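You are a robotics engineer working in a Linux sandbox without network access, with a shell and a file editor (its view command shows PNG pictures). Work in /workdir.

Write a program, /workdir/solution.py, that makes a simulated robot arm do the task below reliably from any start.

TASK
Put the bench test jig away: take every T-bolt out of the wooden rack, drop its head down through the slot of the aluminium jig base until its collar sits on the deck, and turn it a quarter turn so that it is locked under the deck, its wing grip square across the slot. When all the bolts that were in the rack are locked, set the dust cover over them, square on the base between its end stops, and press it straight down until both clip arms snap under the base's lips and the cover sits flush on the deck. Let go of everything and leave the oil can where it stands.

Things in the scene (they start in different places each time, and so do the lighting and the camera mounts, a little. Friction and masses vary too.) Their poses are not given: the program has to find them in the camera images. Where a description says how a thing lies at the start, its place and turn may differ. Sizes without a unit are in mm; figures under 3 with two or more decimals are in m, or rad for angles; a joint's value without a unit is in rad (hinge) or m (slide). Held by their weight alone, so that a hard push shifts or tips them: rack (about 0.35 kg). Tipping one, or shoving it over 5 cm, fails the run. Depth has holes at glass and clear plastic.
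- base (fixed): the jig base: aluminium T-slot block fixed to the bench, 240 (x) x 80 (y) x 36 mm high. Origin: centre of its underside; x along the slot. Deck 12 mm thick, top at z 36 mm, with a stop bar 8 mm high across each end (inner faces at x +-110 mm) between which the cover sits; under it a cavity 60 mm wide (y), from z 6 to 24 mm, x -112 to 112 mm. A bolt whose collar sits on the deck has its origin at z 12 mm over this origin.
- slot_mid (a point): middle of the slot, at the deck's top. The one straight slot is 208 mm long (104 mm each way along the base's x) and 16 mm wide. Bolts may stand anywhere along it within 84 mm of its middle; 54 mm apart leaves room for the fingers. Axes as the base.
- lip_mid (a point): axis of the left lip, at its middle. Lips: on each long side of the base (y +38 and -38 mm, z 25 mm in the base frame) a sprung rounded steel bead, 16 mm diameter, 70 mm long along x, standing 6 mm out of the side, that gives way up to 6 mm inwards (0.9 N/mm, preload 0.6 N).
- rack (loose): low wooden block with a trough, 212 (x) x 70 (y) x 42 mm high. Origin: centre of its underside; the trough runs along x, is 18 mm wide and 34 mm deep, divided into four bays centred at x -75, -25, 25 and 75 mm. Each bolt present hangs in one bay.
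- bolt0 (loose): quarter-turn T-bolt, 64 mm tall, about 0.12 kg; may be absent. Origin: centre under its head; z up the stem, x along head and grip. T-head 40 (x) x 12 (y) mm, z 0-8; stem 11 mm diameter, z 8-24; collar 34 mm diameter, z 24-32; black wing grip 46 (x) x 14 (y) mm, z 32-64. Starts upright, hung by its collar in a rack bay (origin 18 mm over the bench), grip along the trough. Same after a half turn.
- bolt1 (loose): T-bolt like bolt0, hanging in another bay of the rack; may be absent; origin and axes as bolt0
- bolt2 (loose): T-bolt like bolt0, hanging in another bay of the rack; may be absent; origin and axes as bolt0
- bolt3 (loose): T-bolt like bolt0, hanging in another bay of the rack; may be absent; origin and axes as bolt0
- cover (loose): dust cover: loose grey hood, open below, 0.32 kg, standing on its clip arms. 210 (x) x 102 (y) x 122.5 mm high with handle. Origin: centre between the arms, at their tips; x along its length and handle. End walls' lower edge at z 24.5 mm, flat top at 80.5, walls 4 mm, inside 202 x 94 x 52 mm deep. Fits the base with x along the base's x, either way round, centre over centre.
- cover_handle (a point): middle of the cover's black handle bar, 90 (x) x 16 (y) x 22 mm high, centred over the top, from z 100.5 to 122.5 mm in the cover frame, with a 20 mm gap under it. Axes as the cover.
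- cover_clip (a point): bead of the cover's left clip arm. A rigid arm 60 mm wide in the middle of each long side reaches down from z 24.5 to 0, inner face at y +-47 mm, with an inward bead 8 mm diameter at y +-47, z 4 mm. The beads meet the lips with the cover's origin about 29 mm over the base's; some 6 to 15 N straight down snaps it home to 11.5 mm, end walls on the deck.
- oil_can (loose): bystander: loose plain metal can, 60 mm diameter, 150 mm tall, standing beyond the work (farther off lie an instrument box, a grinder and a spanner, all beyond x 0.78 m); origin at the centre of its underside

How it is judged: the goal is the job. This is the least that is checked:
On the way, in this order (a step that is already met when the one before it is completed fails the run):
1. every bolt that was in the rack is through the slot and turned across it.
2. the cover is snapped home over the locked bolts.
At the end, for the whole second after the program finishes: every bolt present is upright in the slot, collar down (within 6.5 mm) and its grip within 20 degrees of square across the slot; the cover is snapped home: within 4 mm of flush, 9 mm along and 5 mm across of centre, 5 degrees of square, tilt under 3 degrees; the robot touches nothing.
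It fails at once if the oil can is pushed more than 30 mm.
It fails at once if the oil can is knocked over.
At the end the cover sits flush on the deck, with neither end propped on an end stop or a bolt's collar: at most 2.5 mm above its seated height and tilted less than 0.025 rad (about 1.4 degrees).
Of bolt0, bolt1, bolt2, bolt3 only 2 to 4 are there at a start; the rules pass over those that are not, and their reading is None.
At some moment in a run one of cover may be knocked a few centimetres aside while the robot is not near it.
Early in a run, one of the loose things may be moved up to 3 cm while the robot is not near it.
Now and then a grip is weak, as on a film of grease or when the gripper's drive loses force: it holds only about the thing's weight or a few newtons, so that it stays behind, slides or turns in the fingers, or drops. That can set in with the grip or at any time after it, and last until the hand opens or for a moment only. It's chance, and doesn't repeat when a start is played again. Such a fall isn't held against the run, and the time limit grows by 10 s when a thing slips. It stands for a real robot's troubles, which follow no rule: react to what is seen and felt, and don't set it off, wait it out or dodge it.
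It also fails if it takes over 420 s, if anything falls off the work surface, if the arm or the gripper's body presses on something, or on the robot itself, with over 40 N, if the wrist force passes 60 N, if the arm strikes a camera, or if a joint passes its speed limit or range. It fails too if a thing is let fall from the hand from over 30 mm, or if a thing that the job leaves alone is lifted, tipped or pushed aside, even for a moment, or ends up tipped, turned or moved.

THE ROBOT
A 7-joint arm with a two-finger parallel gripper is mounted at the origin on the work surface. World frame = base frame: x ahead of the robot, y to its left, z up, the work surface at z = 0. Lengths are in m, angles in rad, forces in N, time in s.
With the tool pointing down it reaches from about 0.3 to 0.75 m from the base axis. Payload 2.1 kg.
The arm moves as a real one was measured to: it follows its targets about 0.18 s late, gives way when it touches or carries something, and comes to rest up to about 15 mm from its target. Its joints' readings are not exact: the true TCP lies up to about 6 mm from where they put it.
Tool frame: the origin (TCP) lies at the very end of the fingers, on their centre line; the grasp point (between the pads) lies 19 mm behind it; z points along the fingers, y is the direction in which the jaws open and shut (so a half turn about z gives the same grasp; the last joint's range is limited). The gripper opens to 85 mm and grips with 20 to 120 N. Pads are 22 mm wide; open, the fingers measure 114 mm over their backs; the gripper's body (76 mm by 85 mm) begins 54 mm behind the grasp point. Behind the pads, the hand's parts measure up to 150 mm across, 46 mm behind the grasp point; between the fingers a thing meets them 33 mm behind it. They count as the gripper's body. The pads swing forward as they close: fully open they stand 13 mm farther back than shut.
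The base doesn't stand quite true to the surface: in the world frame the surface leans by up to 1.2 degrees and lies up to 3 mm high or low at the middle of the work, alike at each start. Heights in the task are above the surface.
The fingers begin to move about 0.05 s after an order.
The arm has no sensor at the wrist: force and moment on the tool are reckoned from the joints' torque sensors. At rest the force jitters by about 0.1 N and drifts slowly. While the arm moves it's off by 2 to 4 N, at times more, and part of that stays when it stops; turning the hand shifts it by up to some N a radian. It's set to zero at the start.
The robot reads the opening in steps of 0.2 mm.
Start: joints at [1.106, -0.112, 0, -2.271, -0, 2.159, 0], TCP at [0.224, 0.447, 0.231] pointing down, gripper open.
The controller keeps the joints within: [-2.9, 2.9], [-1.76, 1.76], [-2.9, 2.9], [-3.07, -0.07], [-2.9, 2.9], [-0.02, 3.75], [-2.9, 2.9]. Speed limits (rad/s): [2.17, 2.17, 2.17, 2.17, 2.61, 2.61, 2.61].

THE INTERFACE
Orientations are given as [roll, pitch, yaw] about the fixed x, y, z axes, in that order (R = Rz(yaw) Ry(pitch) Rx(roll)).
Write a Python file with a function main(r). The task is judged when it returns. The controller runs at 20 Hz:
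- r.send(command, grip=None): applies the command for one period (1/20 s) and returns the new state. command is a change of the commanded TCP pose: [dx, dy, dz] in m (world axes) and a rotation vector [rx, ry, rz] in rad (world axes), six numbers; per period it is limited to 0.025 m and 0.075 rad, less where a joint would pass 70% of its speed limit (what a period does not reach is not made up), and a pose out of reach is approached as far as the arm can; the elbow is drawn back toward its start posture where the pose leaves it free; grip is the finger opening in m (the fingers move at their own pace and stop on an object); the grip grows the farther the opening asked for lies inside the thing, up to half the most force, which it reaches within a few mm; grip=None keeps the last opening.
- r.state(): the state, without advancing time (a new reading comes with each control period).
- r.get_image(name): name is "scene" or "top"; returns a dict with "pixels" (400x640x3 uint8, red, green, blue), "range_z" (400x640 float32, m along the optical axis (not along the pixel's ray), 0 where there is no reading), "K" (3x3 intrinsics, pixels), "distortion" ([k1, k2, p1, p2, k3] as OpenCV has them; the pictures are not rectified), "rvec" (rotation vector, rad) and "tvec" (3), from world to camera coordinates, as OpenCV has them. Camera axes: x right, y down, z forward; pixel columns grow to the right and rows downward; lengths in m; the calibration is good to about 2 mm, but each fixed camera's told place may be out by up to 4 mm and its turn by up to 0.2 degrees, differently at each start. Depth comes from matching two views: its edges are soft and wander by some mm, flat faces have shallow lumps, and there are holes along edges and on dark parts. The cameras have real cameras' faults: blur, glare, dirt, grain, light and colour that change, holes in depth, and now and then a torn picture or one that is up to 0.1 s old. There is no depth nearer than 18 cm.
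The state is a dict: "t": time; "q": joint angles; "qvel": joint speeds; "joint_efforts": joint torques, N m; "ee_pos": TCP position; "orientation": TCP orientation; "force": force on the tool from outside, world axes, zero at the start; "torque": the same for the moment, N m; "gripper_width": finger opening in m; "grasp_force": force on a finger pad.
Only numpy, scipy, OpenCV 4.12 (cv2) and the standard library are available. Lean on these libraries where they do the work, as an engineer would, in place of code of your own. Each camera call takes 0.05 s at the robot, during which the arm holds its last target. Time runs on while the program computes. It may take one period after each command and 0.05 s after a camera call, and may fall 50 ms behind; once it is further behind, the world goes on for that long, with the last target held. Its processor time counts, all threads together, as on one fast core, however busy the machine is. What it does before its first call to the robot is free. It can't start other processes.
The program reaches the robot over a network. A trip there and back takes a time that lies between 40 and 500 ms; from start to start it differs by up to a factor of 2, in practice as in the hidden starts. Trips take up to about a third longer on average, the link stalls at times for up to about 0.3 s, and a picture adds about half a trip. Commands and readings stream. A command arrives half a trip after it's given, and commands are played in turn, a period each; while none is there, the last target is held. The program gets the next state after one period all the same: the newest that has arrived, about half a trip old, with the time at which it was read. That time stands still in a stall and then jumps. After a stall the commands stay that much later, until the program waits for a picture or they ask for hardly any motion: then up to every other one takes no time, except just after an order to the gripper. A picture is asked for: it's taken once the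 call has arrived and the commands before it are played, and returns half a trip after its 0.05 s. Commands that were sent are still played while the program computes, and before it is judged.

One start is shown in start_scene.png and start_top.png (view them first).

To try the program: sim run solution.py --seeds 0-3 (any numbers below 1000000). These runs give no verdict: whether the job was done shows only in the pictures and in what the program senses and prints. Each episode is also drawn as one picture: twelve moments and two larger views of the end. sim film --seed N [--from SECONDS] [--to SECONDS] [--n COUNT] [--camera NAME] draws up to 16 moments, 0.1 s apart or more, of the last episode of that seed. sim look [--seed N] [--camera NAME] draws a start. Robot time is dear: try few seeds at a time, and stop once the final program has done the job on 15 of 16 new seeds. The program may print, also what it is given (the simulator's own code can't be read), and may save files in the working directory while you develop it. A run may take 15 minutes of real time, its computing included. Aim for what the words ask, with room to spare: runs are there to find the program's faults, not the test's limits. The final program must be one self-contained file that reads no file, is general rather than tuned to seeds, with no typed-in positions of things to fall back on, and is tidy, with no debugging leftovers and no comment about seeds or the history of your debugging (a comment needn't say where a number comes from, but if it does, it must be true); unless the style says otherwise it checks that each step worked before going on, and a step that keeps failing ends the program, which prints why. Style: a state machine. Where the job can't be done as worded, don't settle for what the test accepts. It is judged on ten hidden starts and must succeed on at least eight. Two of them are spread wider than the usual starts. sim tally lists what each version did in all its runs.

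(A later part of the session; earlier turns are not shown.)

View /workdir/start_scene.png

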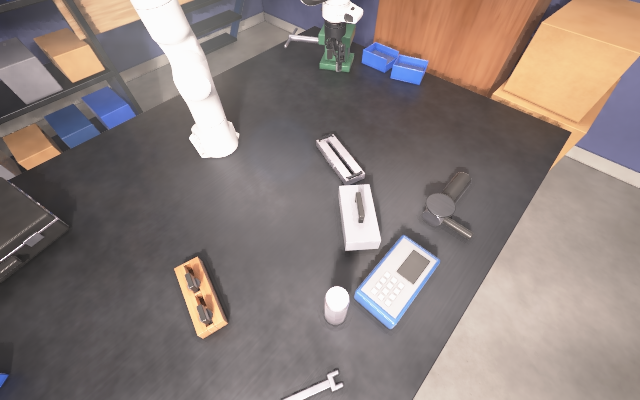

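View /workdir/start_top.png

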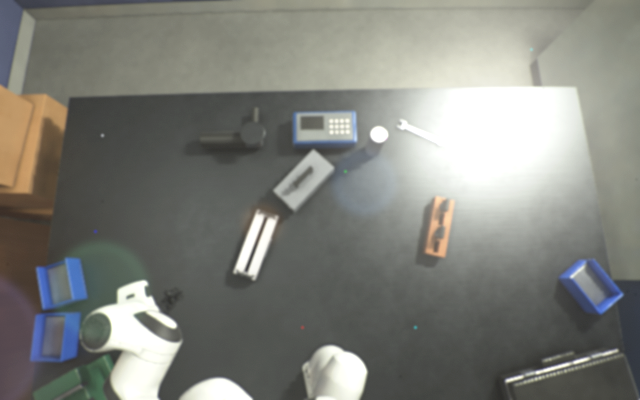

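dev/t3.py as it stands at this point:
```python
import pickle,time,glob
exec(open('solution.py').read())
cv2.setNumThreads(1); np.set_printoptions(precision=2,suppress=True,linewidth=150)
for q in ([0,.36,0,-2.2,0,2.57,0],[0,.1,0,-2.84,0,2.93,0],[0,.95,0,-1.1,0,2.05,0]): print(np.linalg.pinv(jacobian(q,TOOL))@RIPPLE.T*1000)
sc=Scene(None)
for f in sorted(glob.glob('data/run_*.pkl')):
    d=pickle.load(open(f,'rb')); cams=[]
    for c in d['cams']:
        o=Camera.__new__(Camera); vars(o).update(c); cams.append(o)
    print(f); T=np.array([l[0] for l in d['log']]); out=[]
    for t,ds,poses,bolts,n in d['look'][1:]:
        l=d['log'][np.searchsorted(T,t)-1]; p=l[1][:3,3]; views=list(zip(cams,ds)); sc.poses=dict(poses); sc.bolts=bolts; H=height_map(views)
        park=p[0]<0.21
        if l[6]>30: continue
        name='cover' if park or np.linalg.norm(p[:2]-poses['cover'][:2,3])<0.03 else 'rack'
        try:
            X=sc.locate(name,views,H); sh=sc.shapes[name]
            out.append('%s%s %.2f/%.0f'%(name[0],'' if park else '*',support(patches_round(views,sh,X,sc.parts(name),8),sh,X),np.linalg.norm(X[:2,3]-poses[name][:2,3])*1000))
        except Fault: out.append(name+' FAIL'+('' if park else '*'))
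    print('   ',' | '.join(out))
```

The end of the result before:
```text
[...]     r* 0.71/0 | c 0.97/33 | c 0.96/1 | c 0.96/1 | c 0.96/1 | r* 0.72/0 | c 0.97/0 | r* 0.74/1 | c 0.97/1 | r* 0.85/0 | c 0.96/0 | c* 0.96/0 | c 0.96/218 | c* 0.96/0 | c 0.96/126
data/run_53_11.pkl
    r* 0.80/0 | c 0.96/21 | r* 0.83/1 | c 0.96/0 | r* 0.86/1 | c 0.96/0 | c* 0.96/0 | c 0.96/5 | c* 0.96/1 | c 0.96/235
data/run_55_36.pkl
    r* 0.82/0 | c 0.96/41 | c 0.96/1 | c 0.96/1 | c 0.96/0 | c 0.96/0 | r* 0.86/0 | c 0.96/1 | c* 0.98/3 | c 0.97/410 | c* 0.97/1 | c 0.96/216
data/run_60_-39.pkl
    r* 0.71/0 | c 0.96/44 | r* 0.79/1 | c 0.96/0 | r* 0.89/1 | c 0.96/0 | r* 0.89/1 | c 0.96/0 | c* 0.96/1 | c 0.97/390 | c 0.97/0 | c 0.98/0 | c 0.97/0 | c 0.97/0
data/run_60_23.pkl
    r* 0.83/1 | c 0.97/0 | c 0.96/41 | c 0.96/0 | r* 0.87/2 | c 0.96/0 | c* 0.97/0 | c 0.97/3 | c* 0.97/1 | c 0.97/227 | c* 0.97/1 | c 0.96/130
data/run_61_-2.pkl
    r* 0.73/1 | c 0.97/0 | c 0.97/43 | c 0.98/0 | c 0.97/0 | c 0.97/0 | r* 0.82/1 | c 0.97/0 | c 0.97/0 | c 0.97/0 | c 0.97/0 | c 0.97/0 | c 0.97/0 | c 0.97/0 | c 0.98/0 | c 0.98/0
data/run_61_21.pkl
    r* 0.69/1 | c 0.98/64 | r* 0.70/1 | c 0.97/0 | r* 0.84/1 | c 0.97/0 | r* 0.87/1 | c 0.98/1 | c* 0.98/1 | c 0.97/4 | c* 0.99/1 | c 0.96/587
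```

```bash
cd /workdir; OMP_NUM_THREADS=1 python3 dev/t3.py 2>/dev/null | head -21 | paste -sd' ' | tr -s ' '; awk 'length>120{print FILENAME": "FNR": "length}' solution.py; sed -n '/^# -* the arm/,/^# -* room to/p' solution.py
```

```bash
cd /workdir; sed -n '/^# -* the job/,$p' solution.py
```

```text
[[-17.79 7.05] [ 2.35 13.26] [ 13.27 1.86] [ 18.22 16.66] [ 21.33 -1.38] [-15.87 -19.4 ] [-39.2 9.94]] [[-25.12 9.09] [ -7.29 14.56] [ 27.44 4.43] [ 12.82 14.68] [ 62.48 -1.46] [-20.11 -16.11] [-75.03 14.93]] [[-11.33 6.09] [ 19.48 24.57] [ 10.48 0.62] [ 45.74 40.16] [ 8.42 -0.57] [-26.25 -31.59] [-25.11 6.72]]
solution.py: 87: 122
solution.py: 330: 121
solution.py: 494: 123
solution.py: 609: 127
solution.py: 910: 121
solution.py: 983: 122
solution.py: 1047: 122
solution.py: 1075: 123
solution.py: 1360: 122
# ---------------------------------------------------------------- the arm

PERIOD = 0.05
LAG = 10  # periods from a command to the reading that shows it
LINKS = [(0, 0.333, 0), (0, 0, -1), (0, 0.316, 1), (0.0825, 0, 1), (-0.0825, 0.384, -1), (0, 0, 1), (0.088, 0, 1)]
FLANGE, TOOL = 0.107, 0.2804
TO_TOOL = pose(z=TOOL)
JOINTS_LOW = np.array([-2.0, -1.2, -1, -2.85, -1.7, 0.6, -2.65])
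JOINTS_HIGH = np.array([2.0, 1.5, 1, -0.8, 1.7, 2.9, 2.65])
JOINT_STIFFNESS = np.diag([40.0, 30, 50, 25, 35, 25, 10])
FLANGE_STIFFNESS = np.diag([400.0, 400, 400, 15, 15, 15])
# A 5 Hz ripple on the command keeps the joints' friction from holding the arm off its target.
RIPPLE = np.array([[0.005, 0, 0.004, 0.016, 0, 0.016], [0, 0.005, -0.003, 0, 0.016, 0]])
ALL = np.eye(6)
NOT_HEIGHT = np.diag([1.0, 1, 0, 1, 1, 1])
ATTITUDE = np.diag([0.0, 0, 0, 1, 1, 1])
NONE = np.zeros((6, 6))
FIRM = 35  # N on a pad; a sound grip gives about 60


def link_frames(q):
    frames = [np.eye(4)]
    for (a, d, twist), angle in zip(LINKS, q):
        c, s, ct, st = np.cos(angle), np.sin(angle), 1 - abs(twist), twist
        frames.append(frames[-1] @ [[c, -s, 0, a], [s * ct, c * ct, -st, -st * d], [s * st, c * st, ct, ct * d], [0, 0, 0, 1]])
    return np.array(frames[1:])


def tool_pose(q):
    return link_frames(q)[-1] @ TO_TOOL


def jacobian(q, length):
    frames = link_frames(q)
    axes = frames[:, :3, 2]
    return np.c_[np.cross(axes, apply(frames[-1], [0, 0, length]) - frames[:, :3, 3]), axes].T


def joints_for(T, leeway=0.0):
    """Joint angles for a tool pose, elbow up and well inside the limits; None if there are none."""
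    bearing = np.arctan2(T[1, 3], T[0, 3])
    q = np.array([bearing, 0.3, 0, -2.1, 0, 2.4, wrap(bearing - yaw_of(T))])
    moving = [0, 1, 3, 4, 5, 6]
    for _ in range(20):
        error = difference(T, tool_pose(q))
        if np.abs(error).max() < 1e-4:
            q[6] = wrap(q[6])
            return q if np.all((q > JOINTS_LOW - leeway) & (q < JOINTS_HIGH + leeway)) else None
        step = np.linalg.lstsq(jacobian(q, TOOL)[:, moving], error, rcond=1e-3)[0]
        q[moving] += step / max(1, np.abs(step).max() / 0.4)
    return None


def compliance(q):
    """How far the TCP gives way (m, rad) per newton and newton metre."""
    tool, flange = jacobian(q, TOOL), jacobian(q, FLANGE)
    return tool @ np.linalg.solve(flange.T @ FLANGE_STIFFNESS @ flange + JOINT_STIFFNESS, tool.T)


def pointing_down(x, y, z, yaw):
    return pose(x, y, z, yaw, np.pi)


class Arm:
    """Closed-loop motion of the TCP in the bench frame.

    The command is the reference pose plus a trim that integrates the measured error.
    """

    def __init__(self, robot):
        self.robot = robot
        self.bench = np.eye(4)
        self.readings = deque(maxlen=40)
        self.forces = deque(maxlen=40)
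        self.state = None
        self.fresh = True
        self.read(robot.state())
        self.ref = self.sent = self.pose
        self.refs = deque([self.ref] * LAG, maxlen=LAG)
        self.trim = np.zeros(6)
        self.tare = np.zeros(3)
        self.ripple = 0.0
        self.ticks = 0
        self.opening = None
        self.holding = False
        self.guarded = True

    def use_frame(self, bench):
        self.bench = bench
        self.readings.clear()
        self.read(self.robot.state())
        self.ref = self.pose
        self.refs.extend([self.ref] * LAG)

    def read(self, state):
        self.fresh = not self.readings or state["t"] > self.state["t"]
        if not self.fresh:
            return
        self.state = state
        roll, pitch, yaw = state["orientation"]
        self.readings.append(inv(self.bench) @ pose(*state["ee_pos"], yaw, roll, pitch))
        self.forces.append(np.asarray(state["force"]))

    @property
    def pose(self):
        """The measured pose, averaged over one cycle of the ripple."""
        last = self.readings[-1]
        return nudged(last, np.mean([difference(T, last) for T in list(self.readings)[-4:]], 0))

    @property
    def force(self):
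        return np.mean(list(self.forces)[-4:], 0) - self.tare

    @property
    def width(self):
        return self.state["gripper_width"]

    def travelled(self, periods):
        """How far the TCP moved in the last periods (a multiple of four, the ripple's cycle)."""
        return self.readings[-1][:3, 3] - self.readings[-min(periods + 1, len(self.readings))][:3, 3]

    def zero_force(self, periods=16):
        self.tare = np.mean(list(self.forces)[-periods:], 0)

    def tick(self, servo=ALL, ripple=True, brace=0.0):
        """Play one period. `servo` picks the axes whose error is integrated; `brace` is the share of
        the sideways give under a vertical load that is made up for."""
        limit = np.array([0.004] * 3 + [0.025] * 3)
        error = servo @ np.clip(difference(self.refs[0], self.pose), -limit, limit)
        self.trim = np.clip(self.trim + self.fresh * 0.9 * PERIOD * error, -6 * limit, 6 * limit)
        self.refs.append(self.ref)
        self.ripple = np.clip(self.ripple + (0.25 if ripple else -0.25), 0, 1)
        self.ticks += 1
        phase = self.ticks * np.pi / 2
        J = jacobian(self.state["q"], TOOL)
        to_joints = np.linalg.pinv(J)
        wave = J @ np.clip(to_joints @ RIPPLE.T, -0.025, 0.025) @ [np.cos(phase), np.sin(phase)]
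        offset = self.trim + 0.5 * error + self.ripple * wave
        if brace:
            offset -= brace * max(self.force[2] - 1, 0) * NOT_HEIGHT @ compliance(self.state["q"])[:, 2]
        # Staying inside the controller's limits keeps `sent` equal to the controller's own target.
        step = difference(self.bench @ nudged(self.ref, offset), self.sent)
        step /= max(1, np.linalg.norm(step[:3]) / 0.024, np.linalg.norm(step[3:]) / 0.07,
                    np.abs(to_joints @ step).max() / 0.065)
        self.sent = nudged(self.sent, step)
        self.read(self.robot.send(step, self.opening))
        if self.guarded and np.linalg.norm(self.force) > 34:
            raise Fault("the hand presses too hard")
        if self.holding and self.width < 0.005:
            self.holding = False
            raise Fault("the thing slipped out of the hand")

    def hold(self, seconds, **options):
        for _ in range(round(seconds / PERIOD)):
            self.tick(**options)

    def follow(self, path, seconds, **options):
        """Run the reference through path(0..1) with a smooth start and stop."""
        for u in np.linspace(0, 1, max(round(seconds / PERIOD), 2) + 1)[1:]:
            self.ref = path(u * u * (3 - 2 * u))
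            self.tick(**options)

    def line(self, goal, speed=0.15, turn_rate=0.7, servo=NONE, ripple=False):
        start = self.ref
        step = difference(goal, start)
        seconds = max(np.linalg.norm(step[:3]) / speed, np.linalg.norm(step[3:]) / turn_rate, 0.4)
        self.follow(lambda u: nudged(start, u * step), seconds, servo=servo, ripple=ripple)

    def to_height(self, z, speed=0.12, **options):
        goal = self.ref.copy()
        goal[2, 3] = z
        self.line(goal, speed, **options)

    def wrist_angle(self, T):
        """The last joint's angle, near enough, for a tool pose that points down."""
        return wrap(np.arctan2(T[1, 3], T[0, 3]) - yaw_of(T))

    def swing(self, goal, speed=0.24):
        """Go across to another downward pose, keeping off the robot's base and the last joint's limits."""
        start = self.ref
        a, b = start[:3, 3], goal[:3, 3]
        wrist_a, wrist_b = self.wrist_angle(start), self.wrist_angle(goal)
        nearest = min(np.hypot(*a[:2]), np.hypot(*b[:2]), 0.42)
        leans = [Rotation.from_matrix(T[:3, :3] @ pointing_down(0, 0, 0, yaw_of(T))[:3, :3].T).as_rotvec()
                 for T in (start, goal)]

        def path(u):
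            p = a + u * (b - a)
            p[:2] *= max(1, nearest / np.hypot(*p[:2]))
            T = pointing_down(*p, np.arctan2(p[1], p[0]) - wrist_a - u * (wrist_b - wrist_a))
            return nudged(T, np.r_[0, 0, 0, leans[0] + u * (leans[1] - leans[0])])

        steps = np.abs([difference(path(u + 0.05), path(u)) for u in np.arange(20) * 0.05]) / 0.05
        seconds = max(np.linalg.norm(steps[:, :3], axis=1).max() / speed, steps[:, 5].max() / 0.8,
                      abs(wrist_b - wrist_a) / 1.0, 0.8)
        self.trim *= 0.5
        self.follow(path, seconds, servo=NONE, ripple=False)

    def swing_joints(self, goal):
        """Go to any pose, all joints turning evenly."""
        start, end = np.asarray(self.state["q"]), joints_for(self.bench @ goal)
        if end is None:
            raise Fault("the pose is out of reach")
        start = start + np.linalg.pinv(jacobian(start, TOOL)) @ difference(self.bench @ self.ref, tool_pose(start))
        self.trim *= 0.5
        seconds = max(np.max(np.abs(end - start) / [0.4, 0.4, 0.4, 0.5, 0.6, 0.6, 0.75]), 1.0)
        self.follow(lambda u: inv(self.bench) @ tool_pose(start + u * (end - start)), seconds, servo=NONE, ripple=False)

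    def settle(self, tolerance=0.0012, timeout=4.0):
        """Wait until the arm rests on its reference."""
        self.hold(0.4, servo=NONE)
        for k in range(round(timeout / PERIOD)):
            self.tick()
            error = np.abs(difference(self.ref, self.pose))
            if (error[:2].max() < tolerance and error[2] < 1.5 * tolerance and error[3:].max() < 10 * tolerance
                    and np.linalg.norm(self.travelled(4)) < tolerance / 2):
                return
            if k == 20:
                self.resync()
        if np.linalg.norm(error[:3]) > 0.008:
            raise Fault("the arm does not reach its target")

    def resync(self):
        """A free arm at rest far from its reference means that the controller dropped part of a command."""
        error = difference(self.ref, self.pose)
        astray = np.linalg.norm(error[:3]) > 0.014 or np.linalg.norm(error[3:]) > 0.08
        if astray and np.linalg.norm(self.travelled(8)) < 0.004 and np.linalg.norm(self.force) < 12:
            self.sent, self.trim = self.bench @ self.pose, np.zeros(6)

    def lean(self, lead, floor=-np.inf, speed=0.025):
        """Move the reference down one period's worth, but no more than `lead` below the TCP."""
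        self.ref = self.ref.copy()
        self.ref[2, 3] = max(self.ref[2, 3] - speed * PERIOD, self.pose[2, 3] - lead, floor)

    def sink(self, floor, force=3.0, servo=NOT_HEIGHT):
        """Go down gently until something carries `force` (True) or the floor is reached (False)."""
        lead = 0.012
        for k in range(400):
            self.lean(lead, floor - 0.005)
            self.tick(servo, brace=0.7)
            if self.pose[2, 3] < floor:
                return False
            if self.force[2] > force + 2:
                lead = max(lead - 0.0004, 0.006)
            if k > 16 and self.travelled(8)[2] > -0.0006:
                if self.force[2] > force:
                    return True
                if self.ref[2, 3] <= floor - 0.005:
                    floor -= 0.0002
                lead = min(lead + 0.0003, 0.022)
        raise Fault("the arm does not come down")

    def relax(self):
        """Put the reference where the TCP is, so that the arm stops pushing."""
        self.line(self.pose, speed=0.04, servo=NONE, ripple=True)

    def fingers(self, opening):
        """Order an opening and wait until the fingers have stopped."""
        self.opening, self.holding = opening, False
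        widths = [self.width]
        for k in range(60):
            self.tick(NONE, ripple=False)
            if self.fresh:
                widths.append(self.width)
            moved = abs(widths[-1] - widths[0]) > 0.001
            if k >= (8 if moved else 24) and np.ptp(widths[-5:]) < 0.0005:
                return

    def grasp(self, narrowest, widest):
        for opening in np.arange(self.width, max(narrowest, self.width - 0.03), -0.003):
            self.opening = opening
            self.tick(NONE, ripple=False)
        self.fingers(0.0)
        if not narrowest < self.width < widest or self.state["grasp_force"] < FIRM:
            raise Fault(f"bad grasp: {self.width / MM:.1f} mm, {self.state['grasp_force']:.0f} N")
        self.holding = True

    def lift(self, step):
        """Raise the thing in the hand by a vector, and make sure that it came along in a firm grip."""
        start = self.ref
        seconds = np.linalg.norm(step) / 0.045
        for u in np.minimum(np.arange(PERIOD, seconds + 0.6, PERIOD) / seconds, 1):
            self.ref = nudged(start, np.r_[u * u * (3 - 2 * u) * np.asarray(step), 0, 0, 0])
            self.tick(NOT_HEIGHT)
            if self.state["grasp_force"] < FIRM:
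                raise Fault("the grip is weak")


# ---------------------------------------------------------------- room to pick up a fallen bolt
```

```text
# ---------------------------------------------------------------- the job

STATIONS = {2: (-0.03, 0.03), 3: (0.0, -0.052, 0.052), 4: (-0.0235, 0.0235, -0.0705, 0.0705)}
BOLT_GRASP = pointing_down(0, 0, 0.041, 0)
COVER_GRASP = pointing_down(0, 0, 0.097, 0)
WRIST_RANGE = 2.5
PARK = (0.2, 0.46)  # on either side, the arm is out of the cameras' way


class Job:
    """The state machine: each state is a method that returns the next state."""

    def __init__(self, robot):
        self.scene = Scene(robot)
        self.arm = Arm(robot)
        self.offset = np.zeros(3)  # a place as the arm reads it, less that place as the cameras see it
        self.target = None
        self.station = None
        self.released = None
        self.grip = None
        self.faults = Counter()
        self.tries = Counter()

    def run(self):
        state = self.start
        while state:
            print(f"{self.arm.state['t']:6.1f} s  {state.__name__}")
            try:
                state = state()
            except Fault as fault:
                print(f"{self.arm.state['t']:6.1f} s  {state.__name__} failed: {fault}")
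                self.arm.guarded = True
                self.faults[state.__name__] += 1
                if self.faults[state.__name__] > 4:
                    print(f"giving up: {state.__name__} keeps failing")
                    return
                state = self.start if state == self.start else self.back_off

    # -- helpers

    def for_arm(self, T):
        return nudged(T, np.r_[self.offset, 0, 0, 0])

    def handy(self, T, room=WRIST_RANGE):
        """Of a tool pose and its half turn, the one that needs less turning of the wrist."""
        options = [T, T @ HALF_TURN]
        now = self.arm.wrist_angle(self.arm.ref)
        return min(options, key=lambda o: abs(self.arm.wrist_angle(o) - now) + 10 * (abs(self.arm.wrist_angle(o)) > room))

    def go_over(self, goal, below=0.0, radius=0.09, without=None):
        """Rise clear of everything on the way and go to above `goal`; `below` is what hangs under the TCP."""
        arm = self.arm
        if tilt_of(arm.ref @ pose(roll=np.pi)) > 0.4:
            arm.to_height(HIGH)
            x, y = arm.ref[:2, 3] * np.clip(0.5 / np.hypot(*arm.ref[:2, 3]), 0.85, 1.15)
            arm.swing_joints(pointing_down(x, y, HIGH, np.arctan2(y, x) - np.clip(arm.state["q"][6], -2, 2)))
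        z = self.scene.skyline(arm.ref[:3, 3], goal[:3, 3], radius, without) + below + 0.035
        if arm.ref[2, 3] < z - 0.005:
            arm.to_height(z)
        over = goal.copy()
        over[2, 3] = max(z, goal[2, 3])
        arm.swing(over)

    def lower_to(self, goal, tolerance=0.0012):
        self.arm.line(goal, speed=0.1, ripple=True)
        self.arm.settle(tolerance)

    def still_there(self, name):
        """Look again from close by, in case the thing was moved while the arm was on its way."""
        views = self.scene.look(2)
        try:
            now = self.scene.locate(name, views, height_map(views))
        except Fault:
            return True
        before = self.scene.poses[name]
        return np.linalg.norm(now[:2, 3] - before[:2, 3]) < 0.005 and abs(wrap(yaw_of(now) - yaw_of(before), np.pi)) < 0.05

    def reach(self, grasp, opening, clearance, on=None):
        """Bring the open fingers round a thing. False if `on`, the thing to check, has moved."""
        arm = self.arm
        arm.opening = opening
        before = grasp @ pose(z=-clearance)
        self.go_over(before)
        if on and not self.still_there(on):
            return False
        self.lower_to(before, 0.002)
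        arm.zero_force()
        start, step = arm.ref, difference(grasp, arm.ref)
        for u in np.linspace(0, 1, round(clearance / 0.03 / PERIOD)):
            arm.ref = nudged(start, u * step)
            arm.tick(NOT_HEIGHT)
            if arm.force[2] > 8:
                arm.relax()
                raise Fault("the fingers met something on the way down")
        arm.settle(0.0015, timeout=2.0)
        return True

    def let_go(self, opening):
        self.arm.relax()
        self.arm.fingers(opening)
        self.arm.to_height(self.arm.ref[2, 3] + 0.04, 0.06, ripple=True)

    def forget_target(self):
        self.scene.bolts = [T for T in self.scene.bolts if T is not self.target]

    def free_station(self, skip=None):
        """The next place along the slot for a bolt, clear of the bolts that stand there."""
        scene = self.scene
        taken = [scene.on_base(T)[0, 3] for T in scene.bolts if scene.in_slot(T) and T is not skip]
        stations = list(STATIONS[scene.bolt_count])
        for x in taken:
            stations.remove(min(stations, key=lambda s: abs(s - x)))
        wanted = stations[0] if skip is None else min(stations, key=lambda s: abs(s - scene.on_base(skip)[0, 3]))
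        places = np.linspace(-0.073, 0.073, 147)
        crowding = sum(np.maximum(0.046 - np.abs(places - x), 0) for x in taken)
        return places[np.argmin(np.abs(places - wanted) + 10 * crowding)]

    def slot_pose(self, across=0.0, height=BOLT_IN_SLOT):
        """The tool pose for a bolt along the slot at its station."""
        return self.for_arm(self.scene.poses["base"] @ pose(self.station, across, height) @ BOLT_GRASP)

    def across_slot(self):
        return (self.arm.pose[:3, 3] - self.slot_pose()[:3, 3]) @ self.scene.poses["base"][:3, 1]

    # -- states

    def start(self):
        if self.faults["start"] % 2:
            self.arm.swing(pointing_down(PARK[0], -PARK[1] * np.sign(self.arm.ref[1, 3]), HIGH, 0))
            self.arm.hold(0.5, servo=NONE, ripple=False)
        self.scene.calibrate()
        self.arm.use_frame(self.scene.bench)
        print(f"{self.scene.bolt_count} bolts")
        return self.choose

    def survey(self):
        """Stand aside and find everything again."""
        arm, scene = self.arm, self.scene
        side = 1 if arm.ref[1, 3] > 0 else -1
        if self.faults["survey"] % 2:
            side = -side
        self.go_over(self.handy(pointing_down(PARK[0], PARK[1] * side, HIGH, yaw_of(arm.ref)), 2.0))
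        scene.update(scene.look(3))
        arm.hold(0.5, servo=NONE, ripple=False)
        arm.zero_force(4)
        arm.resync()
        if self.released is not None:
            self.learn_offset()
        return self.choose

    def learn_offset(self):
        """Compare where the last bolt stands along the slot with where the arm read it to be."""
        along = self.scene.poses["base"][:3, 0]
        gaps = [(self.released - self.offset - T[:3, 3]) @ along for T in self.scene.bolts if self.scene.locked(T)]
        gap = min(gaps, key=abs, default=1)
        if abs(gap) < 0.012:
            self.offset += 0.7 * gap * along
        self.released = None

    def choose(self):
        scene = self.scene
        todo = [T for T in scene.bolts if not scene.locked(T)]
        if not todo and scene.cover_home():
            print("the bolts are locked and the cover is home")
            return None
        self.tries[len(todo)] += 1
        if self.tries[len(todo)] > 9:
            print("giving up:", "a bolt keeps ending up unlocked" if todo else "the cover keeps ending up off its seat")
            return None
        if not todo:
            return self.take_cover
        base = scene.poses["base"]
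        self.target = min(todo, key=lambda T: np.linalg.norm(T[:2, 3] - base[:2, 3]))
        if scene.in_slot(self.target):
            return self.retake_in_slot
        if tilt_of(self.target) < 0.6:
            return self.take_bolt
        return self.stand_bolt_up if tilt_of(self.target) < 2.5 else self.topple_bolt

    def take_bolt(self):
        arm, scene = self.arm, self.scene
        grasp = self.handy(self.for_arm(self.target @ BOLT_GRASP))
        in_rack = np.linalg.norm(self.target[:2, 3] - scene.poses["rack"][:2, 3]) < 0.1
        if not self.reach(grasp, 0.044, 0.036, "rack" if in_rack else None):
            return self.survey
        arm.grasp(0.010, 0.018)
        self.forget_target()
        arm.lift(-0.04 * grasp[:3, 2])
        return self.insert_bolt

    def insert_bolt(self):
        """Try the slot where it is thought to be; failing that, land beside it and slide the head in."""
        arm = self.arm
        self.station = self.free_station()
        turn = inv(self.slot_pose()) @ self.handy(self.slot_pose())
        seat = self.slot_pose()[2, 3]
        self.go_over(self.slot_pose(height=0.05) @ turn, below=0.045)
        for beside in (0.0, -0.011, 0.015):
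            self.lower_to(self.slot_pose(beside, 0.05) @ turn)
            arm.zero_force()
            arm.sink(seat - 0.014)
            landed = arm.pose[2, 3]
            if landed < seat + 0.011 or (beside and self.slide_in(-1.1 * beside, landed)):
                self.offset += self.across_slot() * self.scene.poses["base"][:3, 1]
                return self.lock_bolt
            arm.relax()
            arm.to_height(arm.ref[2, 3] + 0.012, 0.05, ripple=True)
        raise Fault("the head does not go into the slot")

    def slide_in(self, end, landed):
        """Draw the head lightly across the deck as far as `end`; True once it has dropped in."""
        arm = self.arm
        sign = np.sign(end)
        way = sign * self.scene.poses["base"][:3, 1]
        lead, level = landed - arm.ref[2, 3], landed
        for _ in range(200):
            lead = np.clip(lead + 0.00005 * (3 - arm.force[2]), 0.004, 0.02)
            arm.lean(lead)
            ahead = (arm.ref[:3, 3] - arm.pose[:3, 3]) @ way
            if ahead < 0.018:
                arm.ref[:3, 3] += 0.008 * PERIOD * way
            arm.tick(ATTITUDE, brace=0.7)
            if arm.pose[2, 3] < level - 0.003:
                arm.ref[:3, 3] -= (ahead - 0.001) * way
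                arm.sink(landed - 0.034, servo=ATTITUDE)
                level = arm.pose[2, 3]
                if level < landed - 0.016:
                    return True
            if sign * (self.across_slot() - end) > 0:
                break
        return False

    def retake_in_slot(self):
        """Take hold of a bolt that is in the slot but not square across it, or too near an end."""
        self.station = self.free_station(skip=self.target)
        grasp = self.handy(self.for_arm(self.target @ BOLT_GRASP))
        self.reach(grasp, 0.034, 0.036)
        self.arm.grasp(0.010, 0.018)
        self.forget_target()
        return self.lock_bolt

    def lock_bolt(self):
        arm, base = self.arm, self.scene.poses["base"]
        start = arm.ref.copy()
        start[2, 3] = arm.pose[2, 3] - 0.004
        turn = wrap(yaw_of(base) + np.pi / 2 - yaw_of(start), np.pi)
        if abs(turn) > 1.2 and np.sign(turn) != np.sign(arm.wrist_angle(start)):
            turn -= np.sign(turn) * np.pi
        goal = self.slot_pose()
        shift = np.r_[goal[:2, 3] - start[:2, 3], 0]
        self.scene.bolts.append(base @ pose(self.station, 0, BOLT_IN_SLOT, np.pi / 2))

        def path(u):
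            if abs(arm.state["torque"][2]) > 2.5:
                raise Fault("the bolt does not turn")
            return nudged(start, u * np.r_[shift, 0, 0, turn])

        along_slot = np.outer(*[np.r_[base[:3, 0], 0, 0, 0]] * 2)
        arm.follow(path, max(abs(turn) / 0.8, 1.0), servo=along_slot)
        arm.hold(0.5, servo=along_slot)
        arm.hold(1.0, servo=along_slot + ATTITUDE)
        if abs(difference(arm.ref, arm.pose)[5]) > 0.1:
            raise Fault("the bolt does not turn")
        self.released = arm.pose[:3, 3]
        self.let_go(0.028)
        return self.survey

    def stand_bolt_up(self):
        """Take a fallen bolt with the hand aslant, turn it upright in the air and stand it on the bench."""
        arm = self.arm
        way = Room(self.scene, self.target).way_to_stand(self.target)
        if way is None:
            return self.move_bolt_clear
        pick, place = way
        arm.opening = FALLEN_OPENING
        arm.to_height(HIGH)
        arm.swing_joints(at_height(self.for_arm(pick), HIGH))
        self.pick_fallen(pick)
        arm.to_height(HIGH)
        arm.swing_joints(at_height(self.for_arm(place), HIGH))
        self.set_down(place)
        arm.fingers(0.075)
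        arm.line(arm.ref @ pose(z=-0.05), speed=0.04, ripple=True)
        return self.survey

    def move_bolt_clear(self):
        """Take a fallen bolt from above and lay it where the hand can come at it aslant."""
        arm = self.arm
        room = Room(self.scene, self.target)
        pick, opening = room.grasp_from_above(self.target)
        pick = self.handy(pick)
        place = room.lying_place(pick, self.target)
        arm.opening = opening
        self.go_over(at_height(self.for_arm(pick), pick[2, 3] + 0.05))
        self.pick_fallen(pick)
        self.go_over(at_height(self.for_arm(place), place[2, 3] + 0.03), below=0.02)
        self.set_down(place)
        self.let_go(opening)
        return self.survey

    def topple_bolt(self):
        """A bolt that stands upside down is first pushed on to its side."""
        arm = self.arm
        start, end = map(self.for_arm, Room(self.scene, self.target).way_to_topple(self.target))
        turn = inv(start) @ self.handy(start)
        self.reach(start @ turn, 0.0, 0.03)
        arm.line(end @ turn, speed=0.03, ripple=True)
        arm.hold(1.0, servo=NONE)
        return self.survey

    def pick_fallen(self, pick):
        """Feel down to whatever the bolt lies on, leave the pads room to swing forward, and lift."""
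        arm = self.arm
        pick = self.for_arm(pick)
        self.lower_to(at_height(pick, pick[2, 3] + 0.036), 0.002)
        arm.zero_force()
        touched = arm.sink(pick[2, 3] - 0.008)
        if arm.pose[2, 3] > pick[2, 3] + 0.012:
            raise Fault("the fingers met something on the way down")
        arm.line(at_height(pick, arm.pose[2, 3] + (0.005 if touched else 0.002)), speed=0.04, ripple=True)
        arm.settle(0.0012, timeout=2.0)
        arm.grasp(0.008, arm.opening - 0.006)
        self.forget_target()
        arm.lift([0, 0, 0.03])

    def set_down(self, place):
        arm = self.arm
        self.lower_to(at_height(self.for_arm(place), place[2, 3] + 0.025), 0.002)
        arm.zero_force()
        if not arm.sink(place[2, 3] - 0.025):
            raise Fault("the bolt does not meet the bench")
        arm.relax()
        arm.hold(0.5, servo=NONE, ripple=False)

    def take_cover(self):
        arm, scene = self.arm, self.scene
        cover = scene.poses["cover"]
        if tilt_of(cover) > 0.6:
            raise Fault("the cover has fallen over")
        grasp = self.handy(self.for_arm(cover @ COVER_GRASP))
        if not self.reach(grasp, 0.05, 0.038, "cover"):
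            return self.survey
        arm.grasp(0.012, 0.020)
        self.grip = inv(grasp) @ self.for_arm(cover)
        arm.lift([0, 0, 0.05])
        return self.align_cover

    def align_cover(self):
        """Hold the cover over the base and see how it lies in the hand."""
        arm, scene = self.arm, self.scene
        hover = scene.poses["base"] @ pose(z=0.068)
        tool = self.handy(self.for_arm(hover) @ inv(self.grip))
        self.go_over(tool, below=0.105 + 0.1 * tilt_of(scene.poses["cover"]), radius=0.14, without="cover")
        self.lower_to(tool, 0.002)
        arm.hold(0.5, servo=NONE, ripple=False)
        views = scene.look(4)
        arm.hold(0.2, servo=NONE, ripple=False)
        seen = nudged(arm.pose @ self.grip, np.r_[-self.offset, 0, 0, 0])
        patches = patches_round(views, COVER, seen, scene.parts("cover") + [(BOLT, T) for T in scene.bolts], margin=8,
                                screens=[(FINGERS, nudged(arm.pose, np.r_[-self.offset, 0, 0, 0]))])
        starts = [seen @ pose(z=0.11 - sag, pitch=pitch) @ pose(z=-0.11) for sag in (0, 0.01) for pitch in (-0.2, 0, 0.2)]
        seen = best_fit(patches, COVER, starts, (0, 1, 2, 4, 5), tries=2, rounds=14)
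        if support(patches, COVER, seen) < 0.7:
            raise Fault("the cover has shifted in the hand")
        self.grip = inv(arm.pose) @ seen
        return self.seat_cover

    def seat_cover(self):
        arm, base = self.arm, self.scene.poses["base"]
        if (inv(base) @ arm.pose @ self.grip)[0, 0] < 0:
            base = base @ HALF_TURN

        def tool_at(z):
            return base @ pose(z=z) @ inv(self.grip)

        self.lower_to(tool_at(0.048), 0.001)
        arm.zero_force()
        home = tool_at(COVER_SEATED)[2, 3]
        arm.sink(home - 0.004)
        if arm.pose[2, 3] > home + 0.024:
            raise Fault("the cover stops short of the lips")
        lead = arm.pose[2, 3] - arm.ref[2, 3]
        for _ in range(160):
            lead += 0.0005
            arm.lean(min(lead, 0.04))
            arm.tick(NOT_HEIGHT, brace=0.7)
            if arm.force[2] > (14 if arm.pose[2, 3] < home + 0.003 else 22) and arm.travelled(8)[2] > -0.0006:
                break
        if arm.pose[2, 3] > home + 0.0035:
            raise Fault("the cover does not go home")
        self.let_go(0.05)
        return self.survey

    def back_off(self):
        """After a fault: set down whatever is held, and rise."""
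        arm = self.arm
        arm.guarded = False
        if np.linalg.norm(arm.force) < 20:
            arm.hold(0.8, servo=NONE)
        arm.relax()
        if arm.holding:
            arm.line(nudged(arm.ref, [0, 0, 0.005, 0, 0, 0]), ripple=True)
            arm.hold(1.2, servo=NONE)
            arm.zero_force()
            arm.sink(0.0)
        self.let_go(max(arm.width + 0.014, 0.03))
        arm.guarded = True
        return self.survey


def main(r):
    cv2.setNumThreads(1)
    Job(r).run()
```

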